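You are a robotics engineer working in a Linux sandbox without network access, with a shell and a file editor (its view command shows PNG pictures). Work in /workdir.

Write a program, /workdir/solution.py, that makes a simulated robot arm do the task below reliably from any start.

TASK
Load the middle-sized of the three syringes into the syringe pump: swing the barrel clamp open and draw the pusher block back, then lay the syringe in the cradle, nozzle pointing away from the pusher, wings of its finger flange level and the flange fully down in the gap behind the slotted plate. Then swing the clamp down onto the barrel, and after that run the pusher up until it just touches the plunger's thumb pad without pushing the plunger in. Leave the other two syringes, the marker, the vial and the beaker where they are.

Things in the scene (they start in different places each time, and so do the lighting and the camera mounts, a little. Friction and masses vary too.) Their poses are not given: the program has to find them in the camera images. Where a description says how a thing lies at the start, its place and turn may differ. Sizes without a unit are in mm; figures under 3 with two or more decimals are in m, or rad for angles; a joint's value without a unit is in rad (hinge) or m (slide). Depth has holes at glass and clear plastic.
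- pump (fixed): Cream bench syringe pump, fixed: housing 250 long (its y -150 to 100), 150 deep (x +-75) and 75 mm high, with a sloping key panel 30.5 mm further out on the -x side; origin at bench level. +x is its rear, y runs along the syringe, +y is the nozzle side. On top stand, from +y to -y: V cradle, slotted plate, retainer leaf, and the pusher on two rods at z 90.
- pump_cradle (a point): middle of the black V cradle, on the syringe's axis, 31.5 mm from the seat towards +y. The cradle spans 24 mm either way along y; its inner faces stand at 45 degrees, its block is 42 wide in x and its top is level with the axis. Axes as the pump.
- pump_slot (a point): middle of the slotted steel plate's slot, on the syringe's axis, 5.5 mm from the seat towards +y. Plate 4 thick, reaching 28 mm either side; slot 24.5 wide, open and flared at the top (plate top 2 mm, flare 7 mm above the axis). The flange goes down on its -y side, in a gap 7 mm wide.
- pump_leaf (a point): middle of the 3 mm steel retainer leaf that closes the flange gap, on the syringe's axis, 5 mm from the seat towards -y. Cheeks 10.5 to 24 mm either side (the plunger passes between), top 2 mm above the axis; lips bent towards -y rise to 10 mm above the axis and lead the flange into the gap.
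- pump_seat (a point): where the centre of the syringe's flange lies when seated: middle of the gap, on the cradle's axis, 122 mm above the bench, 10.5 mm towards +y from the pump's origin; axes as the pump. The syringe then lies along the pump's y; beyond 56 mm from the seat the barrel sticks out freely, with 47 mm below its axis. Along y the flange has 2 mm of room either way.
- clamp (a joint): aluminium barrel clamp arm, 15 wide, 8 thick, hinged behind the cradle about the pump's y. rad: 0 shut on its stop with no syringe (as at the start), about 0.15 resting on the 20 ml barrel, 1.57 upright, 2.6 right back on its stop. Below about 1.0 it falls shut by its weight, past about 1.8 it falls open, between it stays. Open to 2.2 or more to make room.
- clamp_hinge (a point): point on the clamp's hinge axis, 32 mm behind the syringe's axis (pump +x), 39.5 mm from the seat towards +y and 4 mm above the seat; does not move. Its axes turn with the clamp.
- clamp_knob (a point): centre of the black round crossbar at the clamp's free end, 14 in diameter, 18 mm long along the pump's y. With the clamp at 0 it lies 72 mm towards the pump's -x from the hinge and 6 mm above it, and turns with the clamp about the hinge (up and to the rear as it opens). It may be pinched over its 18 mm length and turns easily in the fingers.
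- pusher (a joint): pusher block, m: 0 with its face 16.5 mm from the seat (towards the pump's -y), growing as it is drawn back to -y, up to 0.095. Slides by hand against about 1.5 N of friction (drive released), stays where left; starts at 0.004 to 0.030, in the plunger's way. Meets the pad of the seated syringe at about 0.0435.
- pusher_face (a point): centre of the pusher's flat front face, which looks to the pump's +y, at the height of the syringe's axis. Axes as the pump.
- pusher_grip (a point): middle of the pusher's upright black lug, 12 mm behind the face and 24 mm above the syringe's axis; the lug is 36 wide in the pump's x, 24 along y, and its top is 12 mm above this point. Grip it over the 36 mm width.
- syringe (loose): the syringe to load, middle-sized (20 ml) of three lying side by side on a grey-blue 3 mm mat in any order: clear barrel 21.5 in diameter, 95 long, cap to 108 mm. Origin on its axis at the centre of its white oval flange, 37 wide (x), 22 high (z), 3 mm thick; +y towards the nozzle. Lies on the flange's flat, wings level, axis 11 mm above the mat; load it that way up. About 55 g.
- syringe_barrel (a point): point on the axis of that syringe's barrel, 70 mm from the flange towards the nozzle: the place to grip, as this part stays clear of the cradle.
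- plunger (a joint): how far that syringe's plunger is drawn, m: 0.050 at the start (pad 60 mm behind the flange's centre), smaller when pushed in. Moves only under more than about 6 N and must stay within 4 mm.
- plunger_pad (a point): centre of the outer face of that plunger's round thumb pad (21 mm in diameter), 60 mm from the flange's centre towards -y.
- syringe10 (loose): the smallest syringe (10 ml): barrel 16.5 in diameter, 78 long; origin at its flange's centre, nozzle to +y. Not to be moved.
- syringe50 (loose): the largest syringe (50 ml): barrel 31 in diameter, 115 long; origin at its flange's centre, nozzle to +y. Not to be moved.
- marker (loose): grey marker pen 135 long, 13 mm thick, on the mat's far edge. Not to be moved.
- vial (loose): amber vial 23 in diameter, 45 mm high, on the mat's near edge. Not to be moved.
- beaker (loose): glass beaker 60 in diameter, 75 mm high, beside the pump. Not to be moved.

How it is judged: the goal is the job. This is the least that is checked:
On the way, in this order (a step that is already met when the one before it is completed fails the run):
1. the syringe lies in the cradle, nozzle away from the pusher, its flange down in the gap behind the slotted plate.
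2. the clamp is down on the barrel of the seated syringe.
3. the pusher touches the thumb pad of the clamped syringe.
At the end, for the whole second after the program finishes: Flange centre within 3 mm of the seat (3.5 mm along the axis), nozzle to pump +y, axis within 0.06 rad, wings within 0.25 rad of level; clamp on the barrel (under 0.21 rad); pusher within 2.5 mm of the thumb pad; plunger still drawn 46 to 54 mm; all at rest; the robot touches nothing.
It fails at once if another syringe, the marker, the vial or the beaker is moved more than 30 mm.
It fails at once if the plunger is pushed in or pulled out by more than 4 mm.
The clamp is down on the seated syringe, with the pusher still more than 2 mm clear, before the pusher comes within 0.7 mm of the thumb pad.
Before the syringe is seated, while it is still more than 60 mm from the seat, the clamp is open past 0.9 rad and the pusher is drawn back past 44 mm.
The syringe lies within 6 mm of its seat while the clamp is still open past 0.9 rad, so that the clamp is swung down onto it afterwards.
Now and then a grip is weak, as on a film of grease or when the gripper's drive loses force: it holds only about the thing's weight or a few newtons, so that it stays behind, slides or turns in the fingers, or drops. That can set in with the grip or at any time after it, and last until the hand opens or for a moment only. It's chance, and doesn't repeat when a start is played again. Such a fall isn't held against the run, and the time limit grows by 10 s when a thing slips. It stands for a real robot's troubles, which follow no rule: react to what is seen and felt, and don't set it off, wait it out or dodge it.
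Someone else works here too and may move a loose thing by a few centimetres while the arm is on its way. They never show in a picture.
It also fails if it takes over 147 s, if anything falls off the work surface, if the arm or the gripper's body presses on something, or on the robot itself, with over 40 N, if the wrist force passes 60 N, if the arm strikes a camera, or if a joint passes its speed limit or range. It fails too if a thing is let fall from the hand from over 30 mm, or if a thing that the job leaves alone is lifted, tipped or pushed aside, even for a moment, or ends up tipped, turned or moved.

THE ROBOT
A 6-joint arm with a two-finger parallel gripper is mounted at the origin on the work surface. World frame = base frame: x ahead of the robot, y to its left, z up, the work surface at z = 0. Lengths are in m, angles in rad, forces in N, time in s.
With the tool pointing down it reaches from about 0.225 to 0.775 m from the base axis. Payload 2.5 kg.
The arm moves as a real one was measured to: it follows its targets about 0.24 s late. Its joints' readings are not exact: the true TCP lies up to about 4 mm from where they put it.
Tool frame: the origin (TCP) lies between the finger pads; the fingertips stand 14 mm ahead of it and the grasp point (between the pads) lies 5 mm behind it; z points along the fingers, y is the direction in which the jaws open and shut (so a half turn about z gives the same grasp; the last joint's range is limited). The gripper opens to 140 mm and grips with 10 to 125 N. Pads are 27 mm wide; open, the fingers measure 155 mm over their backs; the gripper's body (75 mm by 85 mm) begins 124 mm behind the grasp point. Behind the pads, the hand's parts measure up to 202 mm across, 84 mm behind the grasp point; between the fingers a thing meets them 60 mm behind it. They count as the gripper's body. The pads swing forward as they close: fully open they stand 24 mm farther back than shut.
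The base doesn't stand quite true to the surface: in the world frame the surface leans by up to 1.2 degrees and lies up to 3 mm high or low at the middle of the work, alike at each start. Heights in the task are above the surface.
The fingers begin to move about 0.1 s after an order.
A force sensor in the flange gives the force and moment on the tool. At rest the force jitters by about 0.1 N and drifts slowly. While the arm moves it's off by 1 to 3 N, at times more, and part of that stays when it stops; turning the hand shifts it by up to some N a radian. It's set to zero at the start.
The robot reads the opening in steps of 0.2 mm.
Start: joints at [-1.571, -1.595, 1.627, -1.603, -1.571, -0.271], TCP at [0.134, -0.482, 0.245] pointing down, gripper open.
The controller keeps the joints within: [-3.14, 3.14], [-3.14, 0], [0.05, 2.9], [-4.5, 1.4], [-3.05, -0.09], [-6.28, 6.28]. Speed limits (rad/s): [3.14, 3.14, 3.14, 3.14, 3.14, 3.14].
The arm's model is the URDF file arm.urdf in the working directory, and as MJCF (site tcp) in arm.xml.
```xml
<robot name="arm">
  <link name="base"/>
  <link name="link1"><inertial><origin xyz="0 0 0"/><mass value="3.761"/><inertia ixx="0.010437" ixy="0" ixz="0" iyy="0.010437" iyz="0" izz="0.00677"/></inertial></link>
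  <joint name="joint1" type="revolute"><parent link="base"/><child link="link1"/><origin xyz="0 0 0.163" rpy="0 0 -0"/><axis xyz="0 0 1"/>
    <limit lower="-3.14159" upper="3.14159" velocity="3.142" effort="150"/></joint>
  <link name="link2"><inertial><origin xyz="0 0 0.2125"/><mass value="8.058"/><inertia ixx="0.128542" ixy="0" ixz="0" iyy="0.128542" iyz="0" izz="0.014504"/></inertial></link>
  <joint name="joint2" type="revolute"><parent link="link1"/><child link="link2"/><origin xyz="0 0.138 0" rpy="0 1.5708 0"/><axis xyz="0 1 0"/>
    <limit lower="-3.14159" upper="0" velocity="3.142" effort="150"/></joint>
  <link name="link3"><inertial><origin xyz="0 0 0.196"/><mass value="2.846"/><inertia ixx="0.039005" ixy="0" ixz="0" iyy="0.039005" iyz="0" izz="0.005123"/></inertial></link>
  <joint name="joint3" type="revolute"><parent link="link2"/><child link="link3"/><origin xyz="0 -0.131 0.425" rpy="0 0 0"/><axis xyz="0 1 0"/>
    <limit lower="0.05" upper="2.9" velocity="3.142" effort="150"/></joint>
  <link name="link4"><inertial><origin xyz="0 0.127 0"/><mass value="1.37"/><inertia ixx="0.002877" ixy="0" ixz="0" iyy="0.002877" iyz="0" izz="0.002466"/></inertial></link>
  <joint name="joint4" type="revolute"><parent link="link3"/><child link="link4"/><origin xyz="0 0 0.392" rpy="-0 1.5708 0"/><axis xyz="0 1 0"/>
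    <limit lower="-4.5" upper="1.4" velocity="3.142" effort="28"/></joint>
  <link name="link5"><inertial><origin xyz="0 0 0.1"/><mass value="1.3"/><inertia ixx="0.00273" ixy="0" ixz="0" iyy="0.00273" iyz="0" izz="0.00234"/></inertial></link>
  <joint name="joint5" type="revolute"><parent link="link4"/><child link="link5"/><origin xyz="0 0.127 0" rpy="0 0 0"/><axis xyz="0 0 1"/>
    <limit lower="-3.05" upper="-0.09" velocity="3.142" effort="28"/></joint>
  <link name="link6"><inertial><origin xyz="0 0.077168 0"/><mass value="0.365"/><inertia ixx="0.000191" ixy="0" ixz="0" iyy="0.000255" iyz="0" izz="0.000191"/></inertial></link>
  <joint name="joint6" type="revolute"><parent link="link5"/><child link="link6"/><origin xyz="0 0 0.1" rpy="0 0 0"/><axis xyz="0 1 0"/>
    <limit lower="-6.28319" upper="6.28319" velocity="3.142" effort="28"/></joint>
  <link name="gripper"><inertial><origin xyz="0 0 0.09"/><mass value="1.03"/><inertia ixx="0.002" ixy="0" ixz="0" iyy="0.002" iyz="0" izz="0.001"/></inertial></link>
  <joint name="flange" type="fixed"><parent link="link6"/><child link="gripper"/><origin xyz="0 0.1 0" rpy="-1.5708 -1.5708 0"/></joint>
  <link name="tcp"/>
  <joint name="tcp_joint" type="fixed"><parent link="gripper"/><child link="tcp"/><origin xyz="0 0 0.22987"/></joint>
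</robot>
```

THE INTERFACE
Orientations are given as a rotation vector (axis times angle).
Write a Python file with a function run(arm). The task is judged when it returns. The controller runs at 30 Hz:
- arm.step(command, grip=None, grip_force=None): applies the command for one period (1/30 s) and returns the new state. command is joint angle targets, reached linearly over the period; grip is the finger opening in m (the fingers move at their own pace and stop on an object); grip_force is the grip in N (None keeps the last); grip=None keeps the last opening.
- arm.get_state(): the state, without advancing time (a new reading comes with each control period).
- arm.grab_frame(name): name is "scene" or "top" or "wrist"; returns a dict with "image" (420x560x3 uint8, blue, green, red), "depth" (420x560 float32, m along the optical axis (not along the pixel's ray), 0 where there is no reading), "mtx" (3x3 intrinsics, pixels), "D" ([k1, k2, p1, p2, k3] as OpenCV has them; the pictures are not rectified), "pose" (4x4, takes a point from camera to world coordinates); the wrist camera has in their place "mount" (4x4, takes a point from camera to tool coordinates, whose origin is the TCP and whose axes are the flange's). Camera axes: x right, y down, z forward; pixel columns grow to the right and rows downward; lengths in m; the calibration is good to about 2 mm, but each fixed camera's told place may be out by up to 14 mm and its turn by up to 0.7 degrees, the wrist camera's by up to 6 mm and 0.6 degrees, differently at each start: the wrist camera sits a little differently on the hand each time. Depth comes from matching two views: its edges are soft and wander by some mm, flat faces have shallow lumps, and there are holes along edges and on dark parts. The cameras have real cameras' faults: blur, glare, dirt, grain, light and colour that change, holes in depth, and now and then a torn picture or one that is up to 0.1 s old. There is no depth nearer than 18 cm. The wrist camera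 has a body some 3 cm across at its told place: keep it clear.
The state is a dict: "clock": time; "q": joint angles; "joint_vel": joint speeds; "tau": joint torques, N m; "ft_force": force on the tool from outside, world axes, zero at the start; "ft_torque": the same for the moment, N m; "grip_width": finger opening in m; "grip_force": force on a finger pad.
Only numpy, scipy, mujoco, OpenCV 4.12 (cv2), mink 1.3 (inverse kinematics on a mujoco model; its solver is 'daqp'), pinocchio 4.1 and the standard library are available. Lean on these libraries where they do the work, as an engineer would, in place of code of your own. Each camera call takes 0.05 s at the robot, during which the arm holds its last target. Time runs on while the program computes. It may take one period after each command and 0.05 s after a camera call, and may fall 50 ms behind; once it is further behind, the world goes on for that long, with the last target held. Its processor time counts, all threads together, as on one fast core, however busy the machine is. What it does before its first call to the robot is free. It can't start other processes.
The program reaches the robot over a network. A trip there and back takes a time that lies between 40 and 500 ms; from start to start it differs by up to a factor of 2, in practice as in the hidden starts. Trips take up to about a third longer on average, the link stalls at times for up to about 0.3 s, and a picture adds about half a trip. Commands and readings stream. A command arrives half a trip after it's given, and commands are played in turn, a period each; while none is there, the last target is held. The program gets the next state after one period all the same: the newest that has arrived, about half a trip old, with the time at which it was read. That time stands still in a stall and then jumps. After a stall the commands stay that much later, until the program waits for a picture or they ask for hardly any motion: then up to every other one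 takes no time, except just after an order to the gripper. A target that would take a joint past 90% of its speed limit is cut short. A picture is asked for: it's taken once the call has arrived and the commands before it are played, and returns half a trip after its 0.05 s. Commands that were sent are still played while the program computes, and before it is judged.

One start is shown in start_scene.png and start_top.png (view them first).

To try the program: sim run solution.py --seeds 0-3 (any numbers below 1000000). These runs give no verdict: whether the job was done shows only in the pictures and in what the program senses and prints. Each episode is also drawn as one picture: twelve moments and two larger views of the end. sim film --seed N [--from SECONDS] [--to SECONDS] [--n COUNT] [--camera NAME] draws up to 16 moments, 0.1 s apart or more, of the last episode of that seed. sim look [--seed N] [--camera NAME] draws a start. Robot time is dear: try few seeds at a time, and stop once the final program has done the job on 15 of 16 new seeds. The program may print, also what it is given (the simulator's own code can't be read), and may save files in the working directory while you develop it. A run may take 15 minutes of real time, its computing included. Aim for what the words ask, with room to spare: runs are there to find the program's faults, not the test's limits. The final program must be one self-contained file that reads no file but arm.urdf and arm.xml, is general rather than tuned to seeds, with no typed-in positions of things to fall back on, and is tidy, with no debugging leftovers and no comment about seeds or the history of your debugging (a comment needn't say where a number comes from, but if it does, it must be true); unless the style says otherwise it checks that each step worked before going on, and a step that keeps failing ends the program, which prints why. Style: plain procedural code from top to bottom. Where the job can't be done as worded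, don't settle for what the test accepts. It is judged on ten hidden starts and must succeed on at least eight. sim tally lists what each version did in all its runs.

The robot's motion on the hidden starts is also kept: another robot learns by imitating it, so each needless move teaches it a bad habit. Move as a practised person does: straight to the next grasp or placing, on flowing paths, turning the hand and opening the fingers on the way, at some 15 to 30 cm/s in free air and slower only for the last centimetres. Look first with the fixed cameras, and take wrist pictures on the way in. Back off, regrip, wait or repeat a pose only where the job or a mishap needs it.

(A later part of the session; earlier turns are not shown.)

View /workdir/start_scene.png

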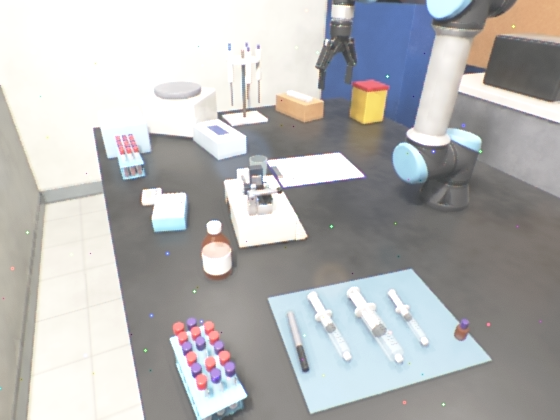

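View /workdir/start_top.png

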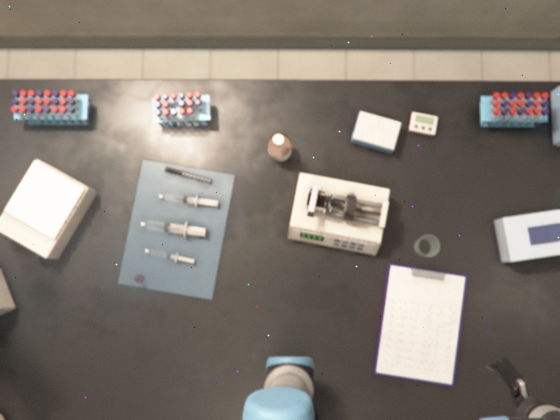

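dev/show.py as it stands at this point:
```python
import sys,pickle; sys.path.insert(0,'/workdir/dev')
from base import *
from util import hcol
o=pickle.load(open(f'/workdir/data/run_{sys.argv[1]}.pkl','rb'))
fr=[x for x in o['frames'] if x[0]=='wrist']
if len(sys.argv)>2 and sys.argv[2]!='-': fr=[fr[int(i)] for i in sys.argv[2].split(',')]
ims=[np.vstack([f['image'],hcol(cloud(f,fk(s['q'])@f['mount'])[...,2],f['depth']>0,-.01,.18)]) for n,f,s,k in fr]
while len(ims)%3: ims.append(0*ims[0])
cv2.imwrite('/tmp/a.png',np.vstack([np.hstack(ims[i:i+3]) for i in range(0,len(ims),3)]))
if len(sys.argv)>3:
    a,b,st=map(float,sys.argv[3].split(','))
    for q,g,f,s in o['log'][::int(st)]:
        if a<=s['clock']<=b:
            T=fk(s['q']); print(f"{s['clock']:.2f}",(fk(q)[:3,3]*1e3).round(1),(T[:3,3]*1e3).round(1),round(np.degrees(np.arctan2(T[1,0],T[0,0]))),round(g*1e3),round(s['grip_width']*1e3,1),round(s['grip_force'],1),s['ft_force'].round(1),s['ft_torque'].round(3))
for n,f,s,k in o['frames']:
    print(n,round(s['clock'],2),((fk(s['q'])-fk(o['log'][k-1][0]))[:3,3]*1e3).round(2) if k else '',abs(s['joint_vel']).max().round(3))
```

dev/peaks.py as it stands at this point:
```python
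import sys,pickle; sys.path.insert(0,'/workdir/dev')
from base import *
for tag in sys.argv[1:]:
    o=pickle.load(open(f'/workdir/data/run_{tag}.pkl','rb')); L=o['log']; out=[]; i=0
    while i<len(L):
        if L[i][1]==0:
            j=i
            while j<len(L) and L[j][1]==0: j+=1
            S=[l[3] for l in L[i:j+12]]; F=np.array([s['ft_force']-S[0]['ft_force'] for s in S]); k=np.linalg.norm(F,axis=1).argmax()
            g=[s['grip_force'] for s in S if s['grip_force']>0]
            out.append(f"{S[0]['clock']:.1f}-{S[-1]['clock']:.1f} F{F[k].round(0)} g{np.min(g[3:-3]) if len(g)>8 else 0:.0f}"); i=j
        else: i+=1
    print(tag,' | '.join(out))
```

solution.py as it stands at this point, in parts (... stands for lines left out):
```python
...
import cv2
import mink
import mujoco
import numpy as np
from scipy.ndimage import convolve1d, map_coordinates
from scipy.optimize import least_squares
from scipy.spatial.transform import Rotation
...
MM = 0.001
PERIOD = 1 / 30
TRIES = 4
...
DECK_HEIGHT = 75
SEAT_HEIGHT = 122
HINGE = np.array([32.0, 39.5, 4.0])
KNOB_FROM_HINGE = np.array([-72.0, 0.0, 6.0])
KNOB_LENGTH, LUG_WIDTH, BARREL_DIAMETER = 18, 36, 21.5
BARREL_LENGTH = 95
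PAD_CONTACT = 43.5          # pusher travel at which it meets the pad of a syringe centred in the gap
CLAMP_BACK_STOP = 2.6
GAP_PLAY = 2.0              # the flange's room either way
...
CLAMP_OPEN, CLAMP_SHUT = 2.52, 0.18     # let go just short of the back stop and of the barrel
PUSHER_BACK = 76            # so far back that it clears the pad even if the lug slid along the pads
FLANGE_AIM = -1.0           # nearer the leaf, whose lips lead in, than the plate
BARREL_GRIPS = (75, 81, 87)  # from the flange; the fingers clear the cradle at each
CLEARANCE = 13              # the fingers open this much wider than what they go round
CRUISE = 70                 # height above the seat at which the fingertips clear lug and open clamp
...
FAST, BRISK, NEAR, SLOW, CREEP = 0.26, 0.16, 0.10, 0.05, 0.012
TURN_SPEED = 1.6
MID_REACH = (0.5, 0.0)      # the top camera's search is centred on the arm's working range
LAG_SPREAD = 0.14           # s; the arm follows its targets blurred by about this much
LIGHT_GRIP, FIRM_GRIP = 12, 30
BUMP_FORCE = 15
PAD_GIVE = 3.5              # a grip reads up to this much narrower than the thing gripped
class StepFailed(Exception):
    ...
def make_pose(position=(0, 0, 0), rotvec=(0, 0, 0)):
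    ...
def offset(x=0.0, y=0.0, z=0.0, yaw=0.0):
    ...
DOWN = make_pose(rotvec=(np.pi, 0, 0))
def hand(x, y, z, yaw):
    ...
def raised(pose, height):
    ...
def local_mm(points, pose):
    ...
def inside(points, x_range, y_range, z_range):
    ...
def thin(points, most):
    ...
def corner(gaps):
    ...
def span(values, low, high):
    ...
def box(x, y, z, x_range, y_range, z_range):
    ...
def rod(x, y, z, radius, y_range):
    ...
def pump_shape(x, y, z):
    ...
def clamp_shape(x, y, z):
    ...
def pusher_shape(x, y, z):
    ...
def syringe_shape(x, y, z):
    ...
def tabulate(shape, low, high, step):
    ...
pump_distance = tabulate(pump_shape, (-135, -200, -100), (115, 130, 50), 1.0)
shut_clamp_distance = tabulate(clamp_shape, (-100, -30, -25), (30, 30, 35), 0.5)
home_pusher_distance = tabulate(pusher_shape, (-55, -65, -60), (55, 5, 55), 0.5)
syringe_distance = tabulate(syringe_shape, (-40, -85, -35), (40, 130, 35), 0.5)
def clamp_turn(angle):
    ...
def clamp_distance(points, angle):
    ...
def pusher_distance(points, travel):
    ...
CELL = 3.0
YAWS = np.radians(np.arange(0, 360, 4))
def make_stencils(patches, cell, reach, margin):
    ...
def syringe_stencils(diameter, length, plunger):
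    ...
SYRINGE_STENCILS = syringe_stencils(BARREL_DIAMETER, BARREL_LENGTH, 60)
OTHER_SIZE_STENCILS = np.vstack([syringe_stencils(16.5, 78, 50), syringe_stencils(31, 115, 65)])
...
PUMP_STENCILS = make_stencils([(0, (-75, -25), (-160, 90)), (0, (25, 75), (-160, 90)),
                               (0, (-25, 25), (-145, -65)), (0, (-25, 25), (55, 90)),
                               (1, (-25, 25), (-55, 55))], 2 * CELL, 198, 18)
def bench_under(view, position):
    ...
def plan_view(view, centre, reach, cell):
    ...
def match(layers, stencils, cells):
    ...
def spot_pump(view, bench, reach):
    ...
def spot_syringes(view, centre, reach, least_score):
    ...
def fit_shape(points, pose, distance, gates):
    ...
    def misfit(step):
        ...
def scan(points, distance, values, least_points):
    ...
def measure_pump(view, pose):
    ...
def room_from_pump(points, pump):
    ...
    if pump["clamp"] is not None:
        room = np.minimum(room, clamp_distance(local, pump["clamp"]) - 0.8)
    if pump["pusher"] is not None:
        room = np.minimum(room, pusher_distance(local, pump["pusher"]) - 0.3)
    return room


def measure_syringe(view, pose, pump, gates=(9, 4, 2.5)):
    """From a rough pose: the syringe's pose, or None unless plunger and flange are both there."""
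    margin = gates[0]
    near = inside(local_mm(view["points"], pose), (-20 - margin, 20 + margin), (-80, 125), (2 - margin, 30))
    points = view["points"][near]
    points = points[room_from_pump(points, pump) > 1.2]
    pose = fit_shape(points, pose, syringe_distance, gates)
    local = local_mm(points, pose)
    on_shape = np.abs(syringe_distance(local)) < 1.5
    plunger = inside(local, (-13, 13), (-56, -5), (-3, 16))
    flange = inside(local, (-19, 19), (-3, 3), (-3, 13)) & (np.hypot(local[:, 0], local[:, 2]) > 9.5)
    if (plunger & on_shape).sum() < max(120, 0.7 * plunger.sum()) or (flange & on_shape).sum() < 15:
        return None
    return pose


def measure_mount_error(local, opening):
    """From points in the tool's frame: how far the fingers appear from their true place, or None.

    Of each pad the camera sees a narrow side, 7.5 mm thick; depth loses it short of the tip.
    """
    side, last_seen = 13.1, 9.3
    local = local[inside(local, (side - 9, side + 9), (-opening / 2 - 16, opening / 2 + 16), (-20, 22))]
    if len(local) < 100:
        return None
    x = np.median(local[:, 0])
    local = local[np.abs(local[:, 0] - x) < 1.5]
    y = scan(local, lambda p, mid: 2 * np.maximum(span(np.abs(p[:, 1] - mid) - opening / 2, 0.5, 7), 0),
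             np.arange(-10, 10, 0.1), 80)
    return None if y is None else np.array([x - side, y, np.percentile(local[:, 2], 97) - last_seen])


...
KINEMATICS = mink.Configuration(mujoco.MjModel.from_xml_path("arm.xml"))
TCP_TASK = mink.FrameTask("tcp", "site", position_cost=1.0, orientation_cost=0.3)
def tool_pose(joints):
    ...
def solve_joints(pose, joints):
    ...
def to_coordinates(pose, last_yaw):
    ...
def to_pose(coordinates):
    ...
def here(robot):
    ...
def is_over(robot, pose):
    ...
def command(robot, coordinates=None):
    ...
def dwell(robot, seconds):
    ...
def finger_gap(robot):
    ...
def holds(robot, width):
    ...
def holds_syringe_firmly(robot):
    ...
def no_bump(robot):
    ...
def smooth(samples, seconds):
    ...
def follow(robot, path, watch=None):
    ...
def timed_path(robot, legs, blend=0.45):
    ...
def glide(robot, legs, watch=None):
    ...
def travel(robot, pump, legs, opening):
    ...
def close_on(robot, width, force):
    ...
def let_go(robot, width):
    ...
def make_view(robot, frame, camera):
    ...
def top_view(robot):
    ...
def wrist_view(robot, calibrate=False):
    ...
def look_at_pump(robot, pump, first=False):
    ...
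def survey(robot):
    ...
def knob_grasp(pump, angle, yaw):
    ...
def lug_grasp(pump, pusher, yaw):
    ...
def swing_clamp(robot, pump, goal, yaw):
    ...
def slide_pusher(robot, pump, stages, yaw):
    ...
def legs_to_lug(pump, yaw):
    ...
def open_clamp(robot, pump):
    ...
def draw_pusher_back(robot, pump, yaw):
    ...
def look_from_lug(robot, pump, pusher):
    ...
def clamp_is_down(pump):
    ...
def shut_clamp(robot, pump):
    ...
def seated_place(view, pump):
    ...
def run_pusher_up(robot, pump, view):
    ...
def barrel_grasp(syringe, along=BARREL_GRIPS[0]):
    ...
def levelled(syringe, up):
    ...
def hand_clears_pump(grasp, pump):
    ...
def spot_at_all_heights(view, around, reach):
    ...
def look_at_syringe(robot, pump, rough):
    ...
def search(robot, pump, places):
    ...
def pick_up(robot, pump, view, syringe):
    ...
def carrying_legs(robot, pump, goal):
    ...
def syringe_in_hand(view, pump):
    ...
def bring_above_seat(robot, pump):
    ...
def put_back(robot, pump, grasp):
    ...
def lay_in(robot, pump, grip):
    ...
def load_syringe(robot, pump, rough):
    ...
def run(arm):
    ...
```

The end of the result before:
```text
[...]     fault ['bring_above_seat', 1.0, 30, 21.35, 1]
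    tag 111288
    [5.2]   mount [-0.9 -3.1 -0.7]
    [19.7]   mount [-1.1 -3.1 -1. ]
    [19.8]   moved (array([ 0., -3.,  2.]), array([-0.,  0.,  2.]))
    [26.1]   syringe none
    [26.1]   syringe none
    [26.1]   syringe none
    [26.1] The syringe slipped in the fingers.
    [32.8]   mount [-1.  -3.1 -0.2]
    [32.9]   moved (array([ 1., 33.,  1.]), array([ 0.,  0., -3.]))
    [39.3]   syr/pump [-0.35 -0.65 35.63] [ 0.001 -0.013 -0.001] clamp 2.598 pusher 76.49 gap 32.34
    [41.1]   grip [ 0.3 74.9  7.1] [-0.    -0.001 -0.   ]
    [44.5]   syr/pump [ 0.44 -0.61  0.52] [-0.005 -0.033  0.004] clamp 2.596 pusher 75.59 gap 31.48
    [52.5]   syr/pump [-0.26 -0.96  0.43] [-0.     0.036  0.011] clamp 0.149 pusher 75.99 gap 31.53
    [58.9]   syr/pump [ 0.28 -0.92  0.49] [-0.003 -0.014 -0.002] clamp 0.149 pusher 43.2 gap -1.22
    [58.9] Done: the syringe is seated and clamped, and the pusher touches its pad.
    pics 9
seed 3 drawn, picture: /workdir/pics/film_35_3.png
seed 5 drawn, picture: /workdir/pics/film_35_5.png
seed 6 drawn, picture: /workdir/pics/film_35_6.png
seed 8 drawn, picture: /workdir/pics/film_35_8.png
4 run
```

```bash
cd /workdir; python3 dev/show.py 156607 2,3,4,5,6,7 | tail -22; cp /tmp/a.png /tmp/b.png; sim film --seed 3 --from 32.8 --to 34.66 --n 12 --camera wrist; sim film --seed 8 --from 22.5 --to 31.5 --n 16 --camera scene; sim film --seed 6 --from 22.5 --to 25.5 --n 12 --camera scene
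```

View /tmp/b.png

```text
top 0.42  0.002
wrist 4.62 [-0.05 -0.06  0.01] 0.002
wrist 19.12 [-0.   -0.07  0.04] 0.002
wrist 26.57 [ 0.01 -0.03 -0.03] 0.004
top 27.74 [ 0. -0.  0.] 0.003
wrist 30.61 [ 0.01  0.03 -0.  ] 0.001
top 31.64 [0. 0. 0.] 0.001
wrist 35.74 [ 0.   -0.02 -0.01] 0.003
wrist 39.97 [0.05 0.04 0.01] 0.002
wrist 41.44 [ 0.  0. -0.] 0.001
wrist 43.88 [ 0.    0.   -0.02] 0.002
wrist 46.46 [ 0.03 -0.01  0.02] 0.002
wrist 47.93 [ 0.  0. -0.] 0.003
wrist 50.42 [ 0.    0.01 -0.02] 0.003
wrist 53.17 [ 0.   -0.    0.02] 0.003
wrist 54.65 [ 0. -0.  0.] 0.003
wrist 57.03 [ 0.    0.01 -0.03] 0.002
wrist 59.62 [-0.   -0.    0.03] 0.001
wrist 61.09 [-0.  0. -0.] 0.002
wrist 63.67 [ 0.    0.01 -0.02] 0.005
picture: /workdir/pics/part_1_3.png
picture: /workdir/pics/part_2_8.png
picture: /workdir/pics/part_3_6.png
```

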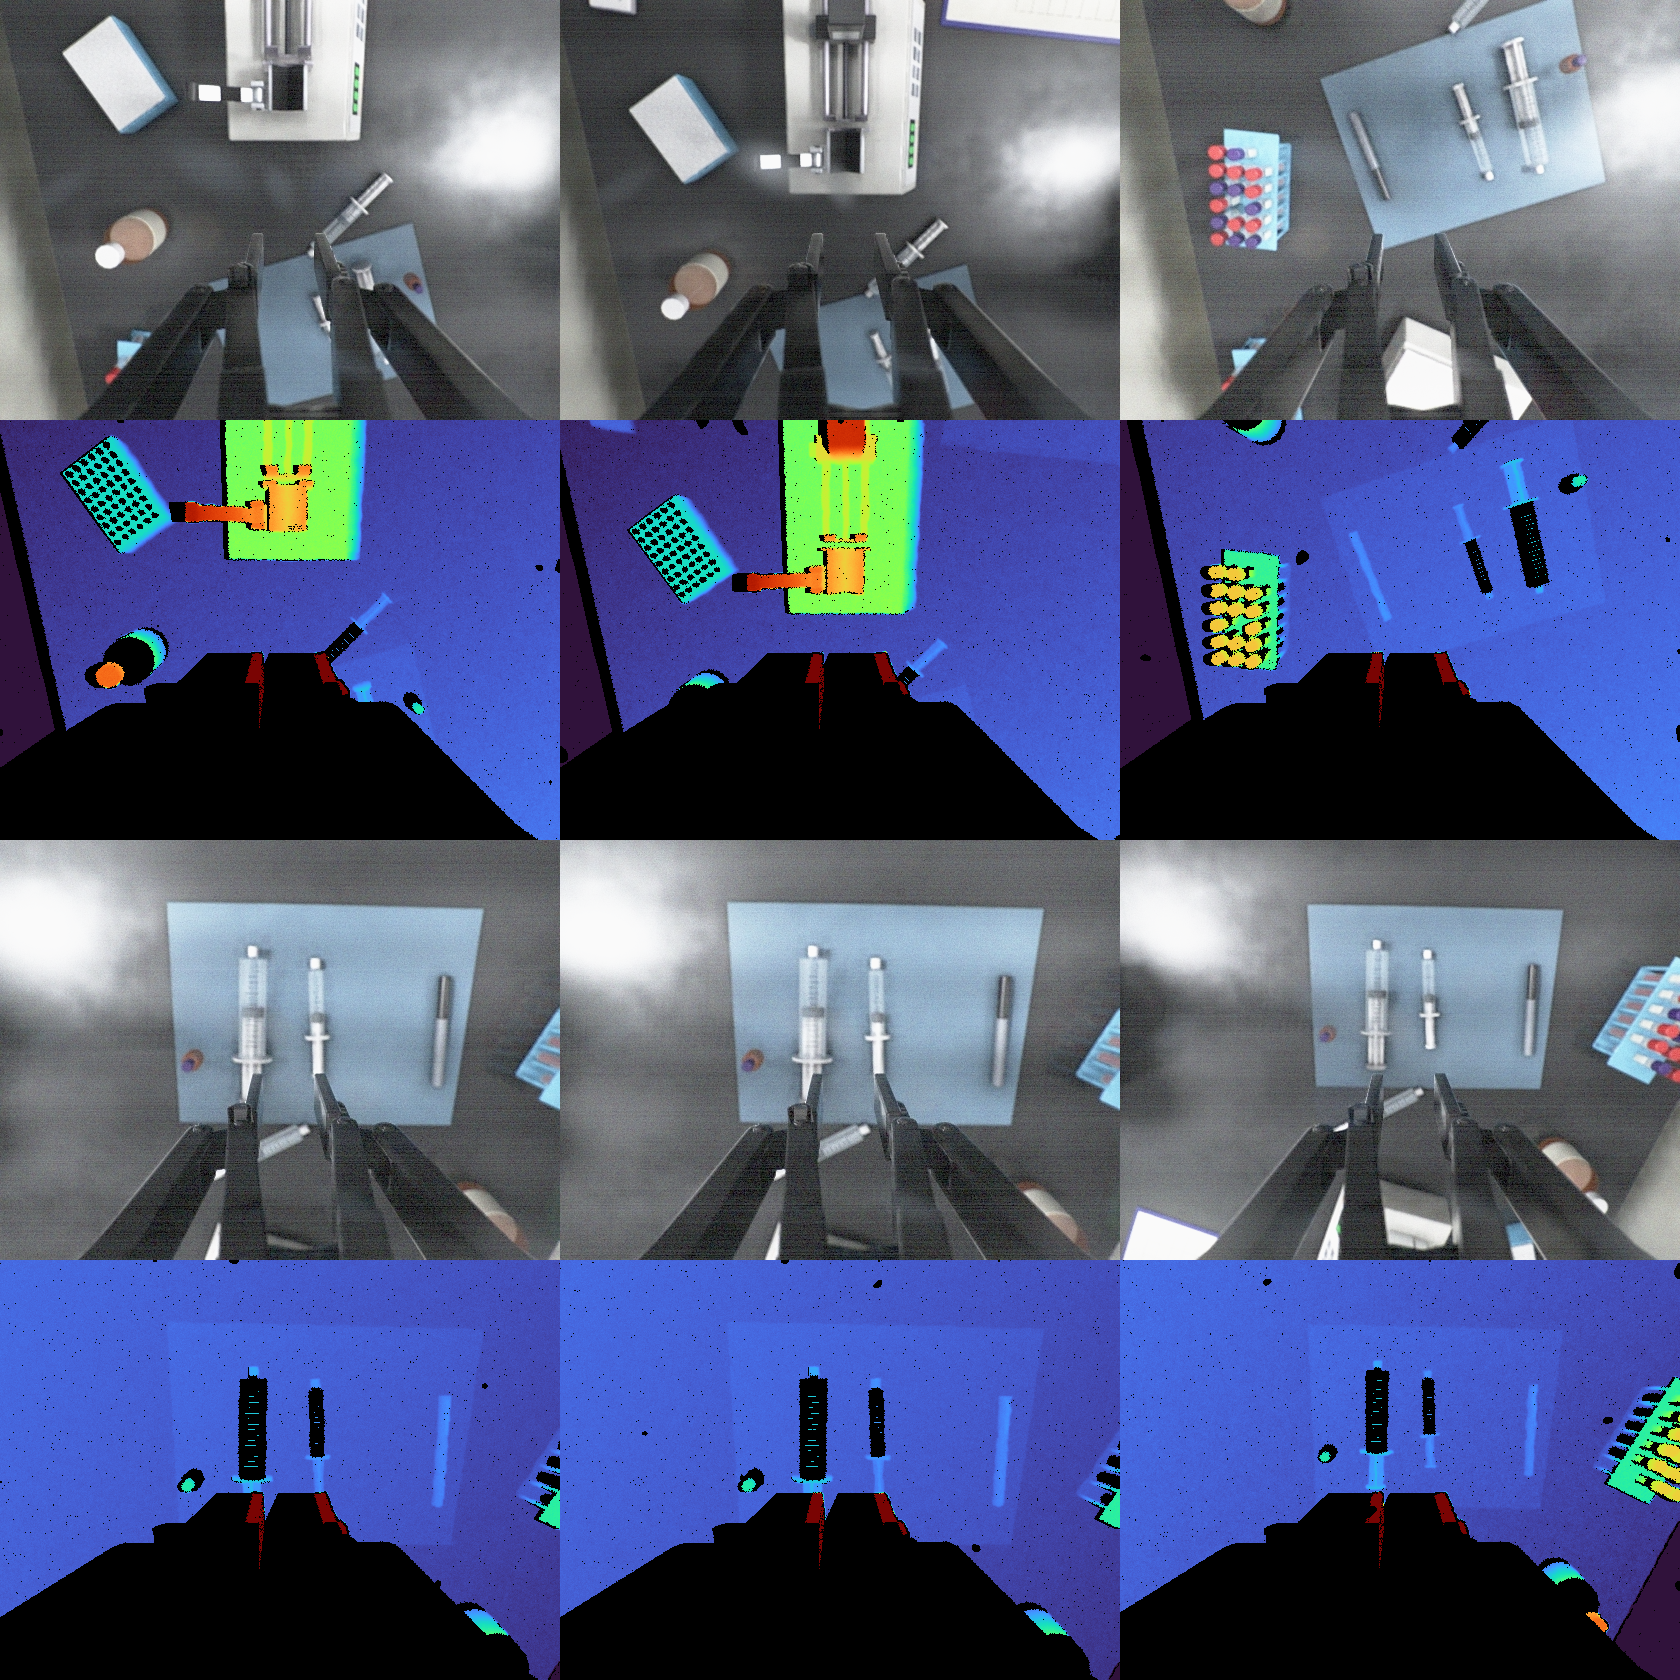

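View /workdir/pics/part_1_3.png

View /workdir/pics/part_2_8.png

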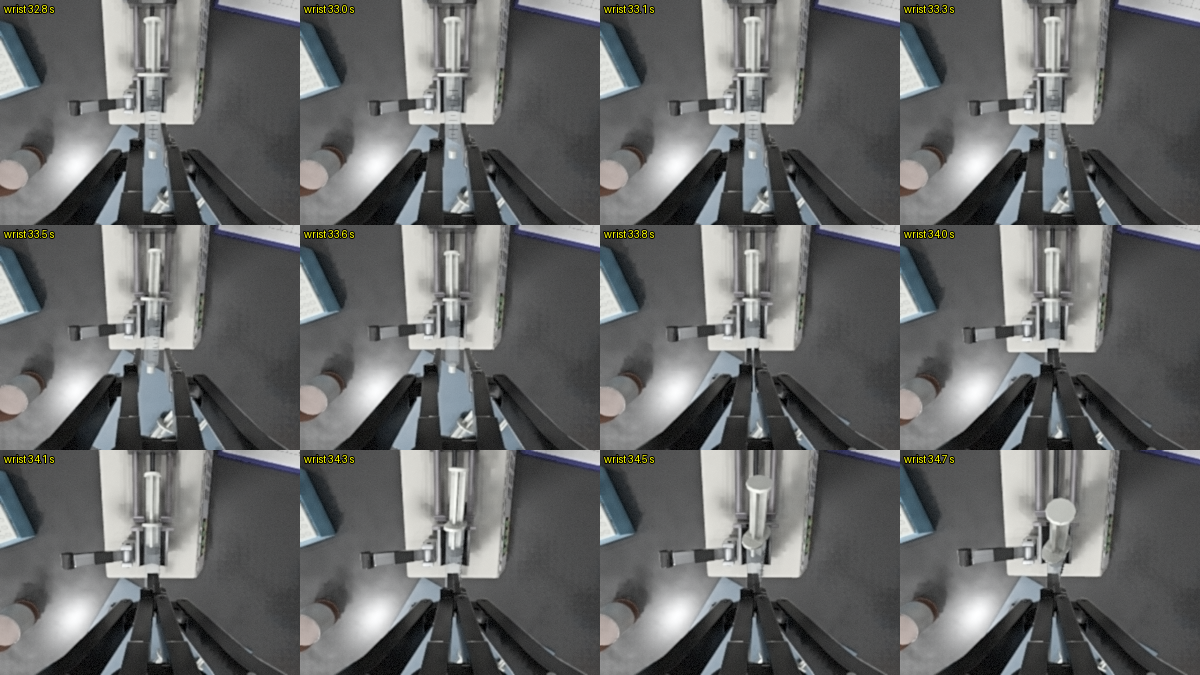

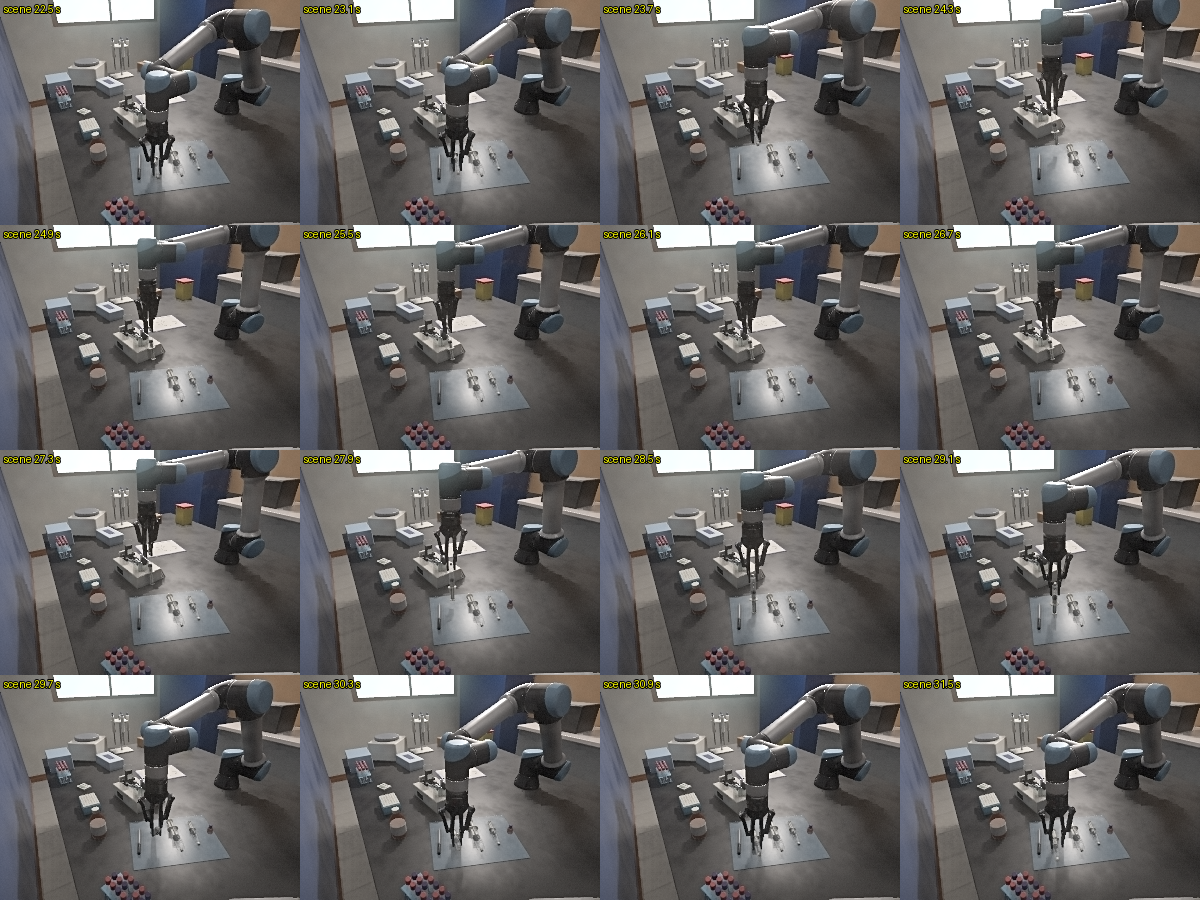

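```bash
cd /workdir; python3 - <<'E'
s=open('solution.py').read()
a=s.index('def measure_syringe'); b=s.index('def measure_mount_error')
s=s[:a]+'''def measure_syringe(view, rough, pump, gates=(9, 4, 2.5), rolls=(0, 0.8, -0.8, 1.6)):
    """From a rough pose: the syringe's pose, or None unless plunger and flange fit the 20 ml size."""
    margin = gates[0]
    near = inside(local_mm(view["points"], rough), (-20 - margin, 20 + margin), (-80, 125), (2 - margin, 30))
    points = view["points"][near]
    points = points[room_from_pump(points, pump) > 1.2]
    for roll in rolls:
        pose = fit_shape(points, rough @ make_pose(rotvec=(0, roll, 0)), syringe_distance, gates)
        local = local_mm(points, pose)
        fits = np.abs(syringe_distance(local)) < 1.5
        radius = np.hypot(local[:, 0], local[:, 2])
        upper = (points - pose[:3, 3]) @ rough[:3, 2] > -3 * MM
        plunger = upper & (radius < 13) & (span(local[:, 1], -58, -5) < 0)
        flange = upper & (span(radius, 9.5, 27) < 0) & (np.abs(local[:, 1]) < 2.5)
        wings = flange & (radius > 15.5)
        DBG.append((roll,plunger.sum(),round(fits[plunger].mean(),2),flange.sum(),round(fits[flange].mean(),2),fits[wings].sum()))
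        if (fits[plunger].sum() > max(120, 0.75 * plunger.sum()) and fits[flange].sum() > 0.7 * flange.sum()
                and fits[wings].sum() >= 4):
            return pose
    return None
DBG=[]

'''+s[b:]
open('solution.py','w').write(s)
E
cat > dev/off.py <<'E'
import sys,os,glob,pickle,warnings; warnings.simplefilter('ignore'); os.chdir('/workdir'); sys.path.insert(0,'/workdir')
import solution as S
from solution import *
np.set_printoptions(suppress=True,linewidth=200)
rb={'rays':{}}
def views(tag):
    o=pickle.load(open(f'data/run_{tag}.pkl','rb')); tv=make_view(rb,o['frames'][0][1],o['frames'][0][1]['pose'])
    P=spot_pump(tv,bench_under(tv,MID_REACH),600); out=[]; err=None
    for n,f,s,k in o['frames'][1:]:
        if n!='wrist': continue
        if err is None: err=measure_mount_error(make_view(rb,f,f['mount'])['points']/MM,s['grip_width']/MM)
        T=tool_pose(s['q']); out.append({**make_view(rb,f,T@offset(*-err)@f['mount']),'tool':T,'s':s,'f':f})
    return measure_pump(out[0],spot_pump(out[0],P@offset(z=-122),220)),out
def dbg():
    r=[tuple(map(float,d)) for d in S.DBG]; S.DBG.clear(); return r
if __name__=='__main__':
  for tag in (104439,56350,32218,123638,111288,156607):
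    pump,V=views(tag); print(tag)
    v=V[1]; B=bench_under(v,v['tool'][:3,3])@offset(z=12)
    sv=S.OTHER_SIZE_STENCILS; S.OTHER_SIZE_STENCILS=sv*0
    for sc,r in spot_syringes(v,B,200,.33)[:3]: print('  mat',round(sc,2),measure_syringe(v,r,pump) is not None,dbg())
    S.OTHER_SIZE_STENCILS=sv
    if tag==156607:
        for v in V[2:5]:
            for sc,r in spot_at_all_heights(v,(v['tool']@offset(85))[:3,3],330): print('  far',round(sc,2),(r[:3,3]*1e3).round(),measure_syringe(v,r,pump) is not None,dbg()[:1])
            print()
        continue
    for i,v in enumerate(V[-4:]):
        pump=measure_pump(v,pump['pose'])
        if i==0: print('  hand',syringe_in_hand(v,pump) is not None,dbg(),pump['pusher']); continue
        y=seated_place(v,pump); L=local_mm(v['points'],pump['pose']); L=L[inside(L,(-12,12),(-68,-48),(-3,13))]
        L=L[(np.minimum(abs(L[:,0]),abs(L[:,2]))>2.5)|(np.hypot(L[:,0],L[:,2])>9.3)]
        d=scan(L,lambda p,d:rod(*(p-[0,d,0]).T,10.5,(-60,-57)),np.arange(-7,7,.1),10)
        print('  seat',y and round(y,2),dbg(),'pad-flange',round(d-y,2),round(pump['pusher'],2))
E
python3 dev/off.py
```

```text
104439
  mat 0.64 True [(0.0, 1328.0, 0.99, 147.0, 0.97, 31.0)]
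  mat 0.52 False [(0.0, 763.0, 0.95, 84.0, 0.99, 1.0), (0.8, 739.0, 0.98, 53.0, 0.87, 2.0), (-0.8, 726.0, 0.97, 54.0, 0.96, 3.0), (1.6, 757.0, 0.95, 66.0, 0.71, 0.0)]
  mat 0.35 False [(0.0, 1464.0, 0.84, 0.0, nan, 0.0), (0.8, 1361.0, 0.82, 76.0, 0.51, 0.0), (-0.8, 1469.0, 0.79, 158.0, 0.24, 13.0), (1.6, 1520.0, 0.83, 0.0, nan, 0.0)]
  hand True [(0.0, 2201.0, 0.99, 248.0, 0.95, 53.0)] 75.5517089010654
  seat -1.47 [(0.0, 1109.0, 0.99, 177.0, 0.97, 38.0)] pad-flange 0.07 75.67
  seat -1.33 [(0.0, 1092.0, 0.99, 132.0, 0.97, 24.0)] pad-flange 0.64 75.43
  seat -0.92 [(0.0, 1062.0, 0.99, 107.0, 0.96, 21.0)] pad-flange 0.12 43.82
56350
  mat 0.55 True [(0.0, 1244.0, 0.99, 142.0, 0.95, 32.0)]
  mat 0.55 True [(0.0, 720.0, 0.92, 130.0, 1.0, 1.0), (0.8, 683.0, 0.94, 79.0, 0.96, 2.0), (-0.8, 671.0, 0.97, 81.0, 0.95, 7.0)]
  mat 0.47 True [(0.0, 1514.0, 0.84, 2.0, 0.0, 0.0), (0.8, 1514.0, 0.83, 6.0, 0.17, 1.0), (-0.8, 589.0, 0.84, 50.0, 0.78, 4.0)]
  hand True [(0.0, 2156.0, 0.99, 204.0, 0.92, 35.0)] 76.55915046452782
  seat -0.48 [(0.0, 1119.0, 1.0, 190.0, 0.94, 44.0)] pad-flange 0.06 76.04
  seat -0.51 [(0.0, 1094.0, 0.99, 161.0, 0.93, 36.0)] pad-flange 0.15 76.51
  seat 0.06 [(0.0, 1018.0, 0.99, 118.0, 0.96, 23.0)] pad-flange -0.02 42.86
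32218
  mat 0.66 True [(0.0, 1348.0, 0.99, 120.0, 0.97, 25.0)]
  mat 0.5 True [(0.0, 949.0, 0.93, 99.0, 1.0, 1.0), (0.8, 878.0, 0.98, 64.0, 0.89, 5.0)]
  mat 0.33 False [(0.0, 0.0, nan, 0.0, nan, 0.0), (0.8, 0.0, nan, 0.0, nan, 0.0), (-0.8, 0.0, nan, 0.0, nan, 0.0), (1.6, 0.0, nan, 0.0, nan, 0.0)]
  hand True [(0.0, 2205.0, 0.99, 196.0, 0.95, 30.0)] 75.76083036664994
  seat -1.47 [(0.0, 1125.0, 1.0, 177.0, 0.97, 42.0)] pad-flange -0.16 75.65
  seat -1.37 [(0.0, 1067.0, 0.99, 154.0, 0.99, 33.0)] pad-flange 0.76 75.39
  seat -1.13 [(0.0, 1050.0, 1.0, 120.0, 0.9, 16.0)] pad-flange 0.35 44.03
123638
  mat 0.62 True [(0.0, 1390.0, 0.99, 131.0, 0.95, 26.0)]
  mat 0.58 False [(0.0, 897.0, 0.95, 61.0, 1.0, 0.0), (0.8, 891.0, 0.97, 57.0, 0.58, 3.0), (-0.8, 887.0, 0.95, 58.0, 1.0, 0.0), (1.6, 616.0, 0.96, 41.0, 0.93, 0.0)]
  mat 0.36 False [(0.0, 1846.0, 0.86, 0.0, nan, 0.0), (0.8, 2016.0, 0.8, 82.0, 0.49, 9.0), (-0.8, 1840.0, 0.86, 0.0, nan, 0.0), (1.6, 1986.0, 0.84, 0.0, nan, 0.0)]
  hand True [(0.0, 2308.0, 0.99, 230.0, 0.97, 54.0)] 77.24014960937501
  seat -0.19 [(0.0, 1182.0, 1.0, 186.0, 0.94, 46.0)] pad-flange 0.12 76.36
  seat -0.6 [(0.0, 1100.0, 0.99, 166.0, 0.98, 39.0)] pad-flange 0.31 77.03
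  seat 0.68 [(0.0, 1070.0, 0.99, 122.0, 0.98, 19.0)] pad-flange -0.2 42.93
111288
  mat 0.61 True [(0.0, 1373.0, 0.99, 148.0, 0.94, 43.0)]
  mat 0.5 True [(0.0, 941.0, 0.96, 41.0, 1.0, 0.0), (0.8, 881.0, 0.97, 65.0, 0.86, 4.0)]
  mat 0.36 False [(0.0, 1828.0, 0.86, 0.0, nan, 0.0), (0.8, 1828.0, 0.86, 0.0, nan, 0.0), (-0.8, 1983.0, 0.84, 0.0, nan, 0.0), (1.6, 1981.0, 0.85, 0.0, nan, 0.0)]
  hand True [(0.0, 2089.0, 0.91, 251.0, 0.93, 60.0)] 76.48286511536936
  seat -0.59 [(0.0, 1109.0, 0.93, 210.0, 0.95, 58.0)] pad-flange 5.59 75.56
  seat -0.95 [(0.0, 1008.0, 0.94, 159.0, 0.9, 28.0)] pad-flange 5.62 75.97
  seat -0.91 [(0.0, 999.0, 0.94, 123.0, 0.89, 17.0)] pad-flange 5.57 43.19
156607
  mat 0.64 True [(0.0, 1430.0, 0.99, 153.0, 0.93, 30.0)]
  mat 0.42 True [(0.0, 805.0, 0.97, 67.0, 1.0, 0.0), (0.8, 797.0, 0.97, 66.0, 0.86, 5.0)]
  mat 0.36 False [(0.0, 1645.0, 0.85, 0.0, nan, 0.0), (0.8, 1104.0, 0.85, 89.0, 0.55, 12.0), (-0.8, 1017.0, 0.84, 106.0, 0.56, 9.0), (1.6, 1744.0, 0.85, 0.0, nan, 0.0)]
  far 0.35 [ 889. -170.    5.] False [(0.0, 0.0, nan, 0.0, nan, 0.0)]
  far 0.38 [764. -79. 124.] False [(0.0, 0.0, nan, 0.0, nan, 0.0)]
  far 0.38 [ 775. -184.  122.] False [(0.0, 0.0, nan, 0.0, nan, 0.0)]
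  far 0.29 [ 757. -204.   80.] False [(0.0, 0.0, nan, 0.0, nan, 0.0)]
  far 0.29 [784.  36.  84.] False [(0.0, 0.0, nan, 0.0, nan, 0.0)]
  far 0.29 [910. 195.  48.] False [(0.0, 0.0, nan, 0.0, nan, 0.0)]
  far 0.29 [886. 111.  46.] False [(0.0, 0.0, nan, 0.0, nan, 0.0)]
  far 0.34 [ 900. -168.   98.] False [(0.0, 0.0, nan, 0.0, nan, 0.0)]
  far 0.29 [778.  30. 103.] False [(0.0, 0.0, nan, 0.0, nan, 0.0)]

  far 0.26 [468.  49.  13.] True [(0.0, 330.0, 0.95, 37.0, 0.97, 6.0)]
  far 0.38 [ 809. -176.  122.] False [(0.0, 0.0, nan, 0.0, nan, 0.0)]
  far 0.29 [ 883. -230.  121.] False [(0.0, 0.0, nan, 0.0, nan, 0.0)]
  far 0.28 [ 842. -161.   80.] False [(0.0, 0.0, nan, 0.0, nan, 0.0)]
  far 0.27 [812. -86.  82.] False [(0.0, 0.0, nan, 0.0, nan, 0.0)]
  far 0.29 [519.  21.  49.] False [(0.0, 0.0, nan, 0.0, nan, 0.0)]
  far 0.27 [ 760. -200.   99.] False [(0.0, 0.0, nan, 0.0, nan, 0.0)]

  far 0.54 [468. 304. 134.] False [(0.0, 0.0, nan, 0.0, nan, 0.0)]
  far 0.4 [918.  95.  84.] False [(0.0, 0.0, nan, 0.0, nan, 0.0)]
  far 0.26 [559. 402.  92.] False [(0.0, 0.0, nan, 0.0, nan, 0.0)]
  far 0.51 [458. 304. 111.] False [(0.0, 0.0, nan, 0.0, nan, 0.0)]
  far 0.39 [906. 103. 104.] False [(0.0, 0.0, nan, 0.0, nan, 0.0)]
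```

```bash
cd /workdir; python3 dev/show.py 111288 - 24.4,31,3 | cut -c1-130 | awk '{$2=$3=$4=""; print}' | head -70
```

```text
24.48    ] [573.1 51.7 191. ] -89 21 21.4 1.2 [-1. 1.4 0.4] [-0.1 0.008 0.045]
24.64    ] [561.2 21.6 187.3] -86 21 21.4 1.2 [-2.3 0.9 -0.4] [-0.115 0.036 0.037]
24.71    ] [558.6 12.7 184.5] -85 21 21.4 1.2 [-0.4 1. -1.4] [-0.113 0.024 0.026]
24.74    ] [557.7 8.9 182.9] -85 21 21.4 1.2 [-2. 1.2 -2.3] [-0.103 0.02 0.037]
24.84    ] [556.2 -0.8 177.6] -84 21 21.4 1.2 [-1.8 1. 0.4] [-0.085 -0.006 0.022]
25.02    ] [555.5 -11.7 169.7] -84 21 21.4 1.2 [ 0.3 2.2 -0.4] [-0.086 -0.027 0.017]
26.06    [555.5 -17.5 164.9] -84 21 21.4 1.2 [-1.2 1.6 0. ] [ 0.057 -0.021 0.032]
26.23    [555.5 -17.5 164.9] -84 21 21.4 1.2 [-1.1 1.7 -0.2] [ 0.056 -0.018 0.034]
26.33    ] [555.5 -17.5 164.9] -84 21 21.4 1.2 [-1.3 1.5 -0.5] [ 0.055 -0.025 0.027]
26.46    [555.5 -17.5 164.9] -84 21 21.4 1.2 [-1. 1.6 0.1] [ 0.062 -0.023 0.021]
26.51    [555.5 -17.5 164.9] -84 21 21.4 1.2 [-0.8 1.8 -0. ] [ 0.059 -0.022 0.03 ]
26.61    [555.5 -17.5 164.9] -84 21 21.4 1.2 [-1.2 1.7 -0.4] [ 0.055 -0.017 0.024]
26.73    ] [555.5 -17.5 165. ] -84 21 21.4 1.2 [-1.1 1.9 -0.2] [ 0.065 -0.021 0.028]
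26.82    [555.5 -17.5 165.3] -84 21 21.4 1.2 [-1.3 2.4 -0.9] [ 0.043 -0.015 0.037]
26.94    [555.5 -17.4 167.9] -84 21 21.4 1.2 [-1. 0.7 -1. ] [-0.081 -0.016 0.017]
27.04    [556. -16.3 173.2] -84 21 21.4 1.2 [-1.7 0.1 -1.2] [-0.115 0.006 0.038]
27.12    [557.4 -13.4 178.5] -85 21 21.4 1.2 [ 0.7 0.5 -0.6] [-0.166 0.026 0.023]
27.18    [559.3 -9.1 182.6] -86 21 21.4 1.2 [-0.9 0.8 -0.5] [-0.184 0.04 0.044]
27.26    [563.5 0.6 187.3] -88 21 21.4 1.2 [-1.8 1.3 -0.3] [-0.163 0.034 0.024]
27.45    [578.3 35.7 192.6] -96 21 21.4 1.2 [-2.8 3.1 -0.8] [-0.075 -0.005 0.06 ]
27.51    [583.5 48.1 193.1] -99 21 21.4 1.2 [-1.7 3.7 -0.7] [-0.027 -0.028 0.06 ]
27.67    [595.5 77.9 192. ] -106 21 21.4 1.2 [-3.8 5.6 1. ] [ 0.05 -0.065 0.087]
27.75    ] [600.1 89.7 189.5] -108 21 21.4 1.2 [-3.8 5.9 -0.3] [ 0.061 -0.057 0.086]
27.85    [604. 100.2 184.2] -110 21 21.4 1.2 [-2.9 4.8 -0.1] [ 0.043 -0.051 0.082]
27.93    [606.2 105.9 179.2] -111 21 21.4 1.2 [-3.6 4.8 0.8] [ 0.003 -0.036 0.104]
28.03    [608.8 113. 172. ] -112 21 21.4 1.2 [-3. 5. -1.] [-0.034 -0.02 0.095]
28.13    [611.4 119.9 166.5] -112 21 21.4 1.2 [-4.1 4.9 -0.6] [-0.051 -0.013 0.108]
28.24    [614.7 128.2 162.1] -112 21 21.4 1.2 [-3.7 4.3 -0.8] [-0.043 -0.015 0.102]
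28.36    [618.7 137.9 158.4] -112 21 21.4 1.2 [-3.6 4.2 -0.9] [-0.038 -0.02 0.095]
28.44    [621.6 145.1 156.1] -112 21 21.4 1.2 [-3.2 4.5 -0.9] [-0.032 -0.021 0.092]
28.54    [625.1 153.9 153.4] -112 21 21.4 1.4 [-3.1 5.4 0.8] [-0.143 0.03 0.114]
28.66    [629.5 164.1 150.6] -112 21 21.4 1.6 [-2.8 5.1 2.4] [-0.069 0.039 0.109]
28.73    [631.8 169.8 148.5] -112 21 21.4 1.8 [-3.7 4.4 2.8] [-0.016 0.051 0.112]
28.82    [635.1 178. 144.6] -112 21 21.4 2.0 [-4. 5.2 4.7] [0.073 0.046 0.104]
28.94    ] [638.6 187.1 138.8] -112 21 21.4 2.3 [-2.5 4.4 5.2] [0.002 0.146 0.098]
29.05    [641.8 195.2 132.8] -112 21 21.4 2.7 [-2.5 3.1 4.7] [0.108 0.179 0.089]
29.16    [644.9 203.1 126.3] -112 21 21.4 3.1 [-3.5 5. 6.5] [0.24 0.221 0.089]
29.24    [647.2 208.9 121. ] -112 21 21.4 3.4 [-3.9 5.3 6.1] [0.348 0.247 0.09 ]
29.32    [649.3 214.4 115.4] -112 21 21.4 3.4 [-3.2 6.5 5.4] [0.441 0.237 0.081]
29.43    [651.5 220.1 107.9] -112 21 21.4 3.0 [-3.9 6.2 6.3] [0.54 0.124 0.083]
29.57    [653.8 226.6 95.9] -112 21 21.4 2.1 [-2.6 5.8 1.4] [ 0.119 -0.084 0.102]
29.65    [654.9 229.9 88.3] -112 21 21.4 1.9 [-2.7 4.1 0.8] [ 0.05 -0.053 0.091]
29.75    [656.2 233.6 79.4] -112 21 21.4 1.7 [-2.8 4.9 0.1] [ 0.023 -0.041 0.1 ]
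29.87    [657.5 237.4 69.5] -112 21 21.4 1.6 [-3.6 3.7 0.7] [ 0.018 -0.049 0.103]
29.97    [658.3 239.8 62.1] -112 21 21.4 1.6 [-3.5 4.7 -0.3] [ 0.003 -0.034 0.092]
30.06    [658.8 241.4 56.2] -112 21 21.4 1.6 [-2.5 5. 1.3] [ 0.013 -0.051 0.102]
30.13    [659.1 242.3 51.9] -112 21 21.4 1.5 [-1.6 5.4 -0.2] [-0. -0.035 0.104]
30.22    [659.3 243.1 47.5] -112 21 21.4 1.5 [-3.3 4.7 0. ] [-0.007 -0.03 0.105]
30.32    [659.5 243.9 42.4] -112 21 21.4 1.5 [-3.5 4.7 0.5] [-0.011 -0.031 0.096]
30.47    [659.7 244.8 35.3] -112 21 21.4 1.5 [-3.7 5.2 0.8] [-0.008 -0.038 0.105]
30.56    [659.8 245.2 32. ] -112 34 21.4 1.5 [-2.5 4.6 -0.1] [-0.007 -0.04 0.098]
30.65    [659.8 245.5 29.7] -112 34 21.4 1.5 [-2.5 5. -0.5] [-0.015 -0.026 0.103]
30.75    [659.9 245.7 28.4] -112 34 21.4 1.5 [-2.5 4.6 -0.3] [-0.015 -0.035 0.085]
30.84    [659.9 245.8 27.8] -112 34 21.4 1.5 [-2.8 5. -0.4] [-0.012 -0.02 0.099]
30.96    [659.9 245.8 27.5] -112 34 21.4 1.5 [-3. 4.7 -0.1] [-0.012 -0.023 0.099]
top   
wrist    0. ] 0.002
wrist    0.01] 0.002
wrist    -0.04] 0.002
wrist    -0.02] 0.004
wrist    -0.04] 0.002
wrist    -0. ] 0.003
wrist    -0.01] 0.002
wrist    -0.01] 0.002
```

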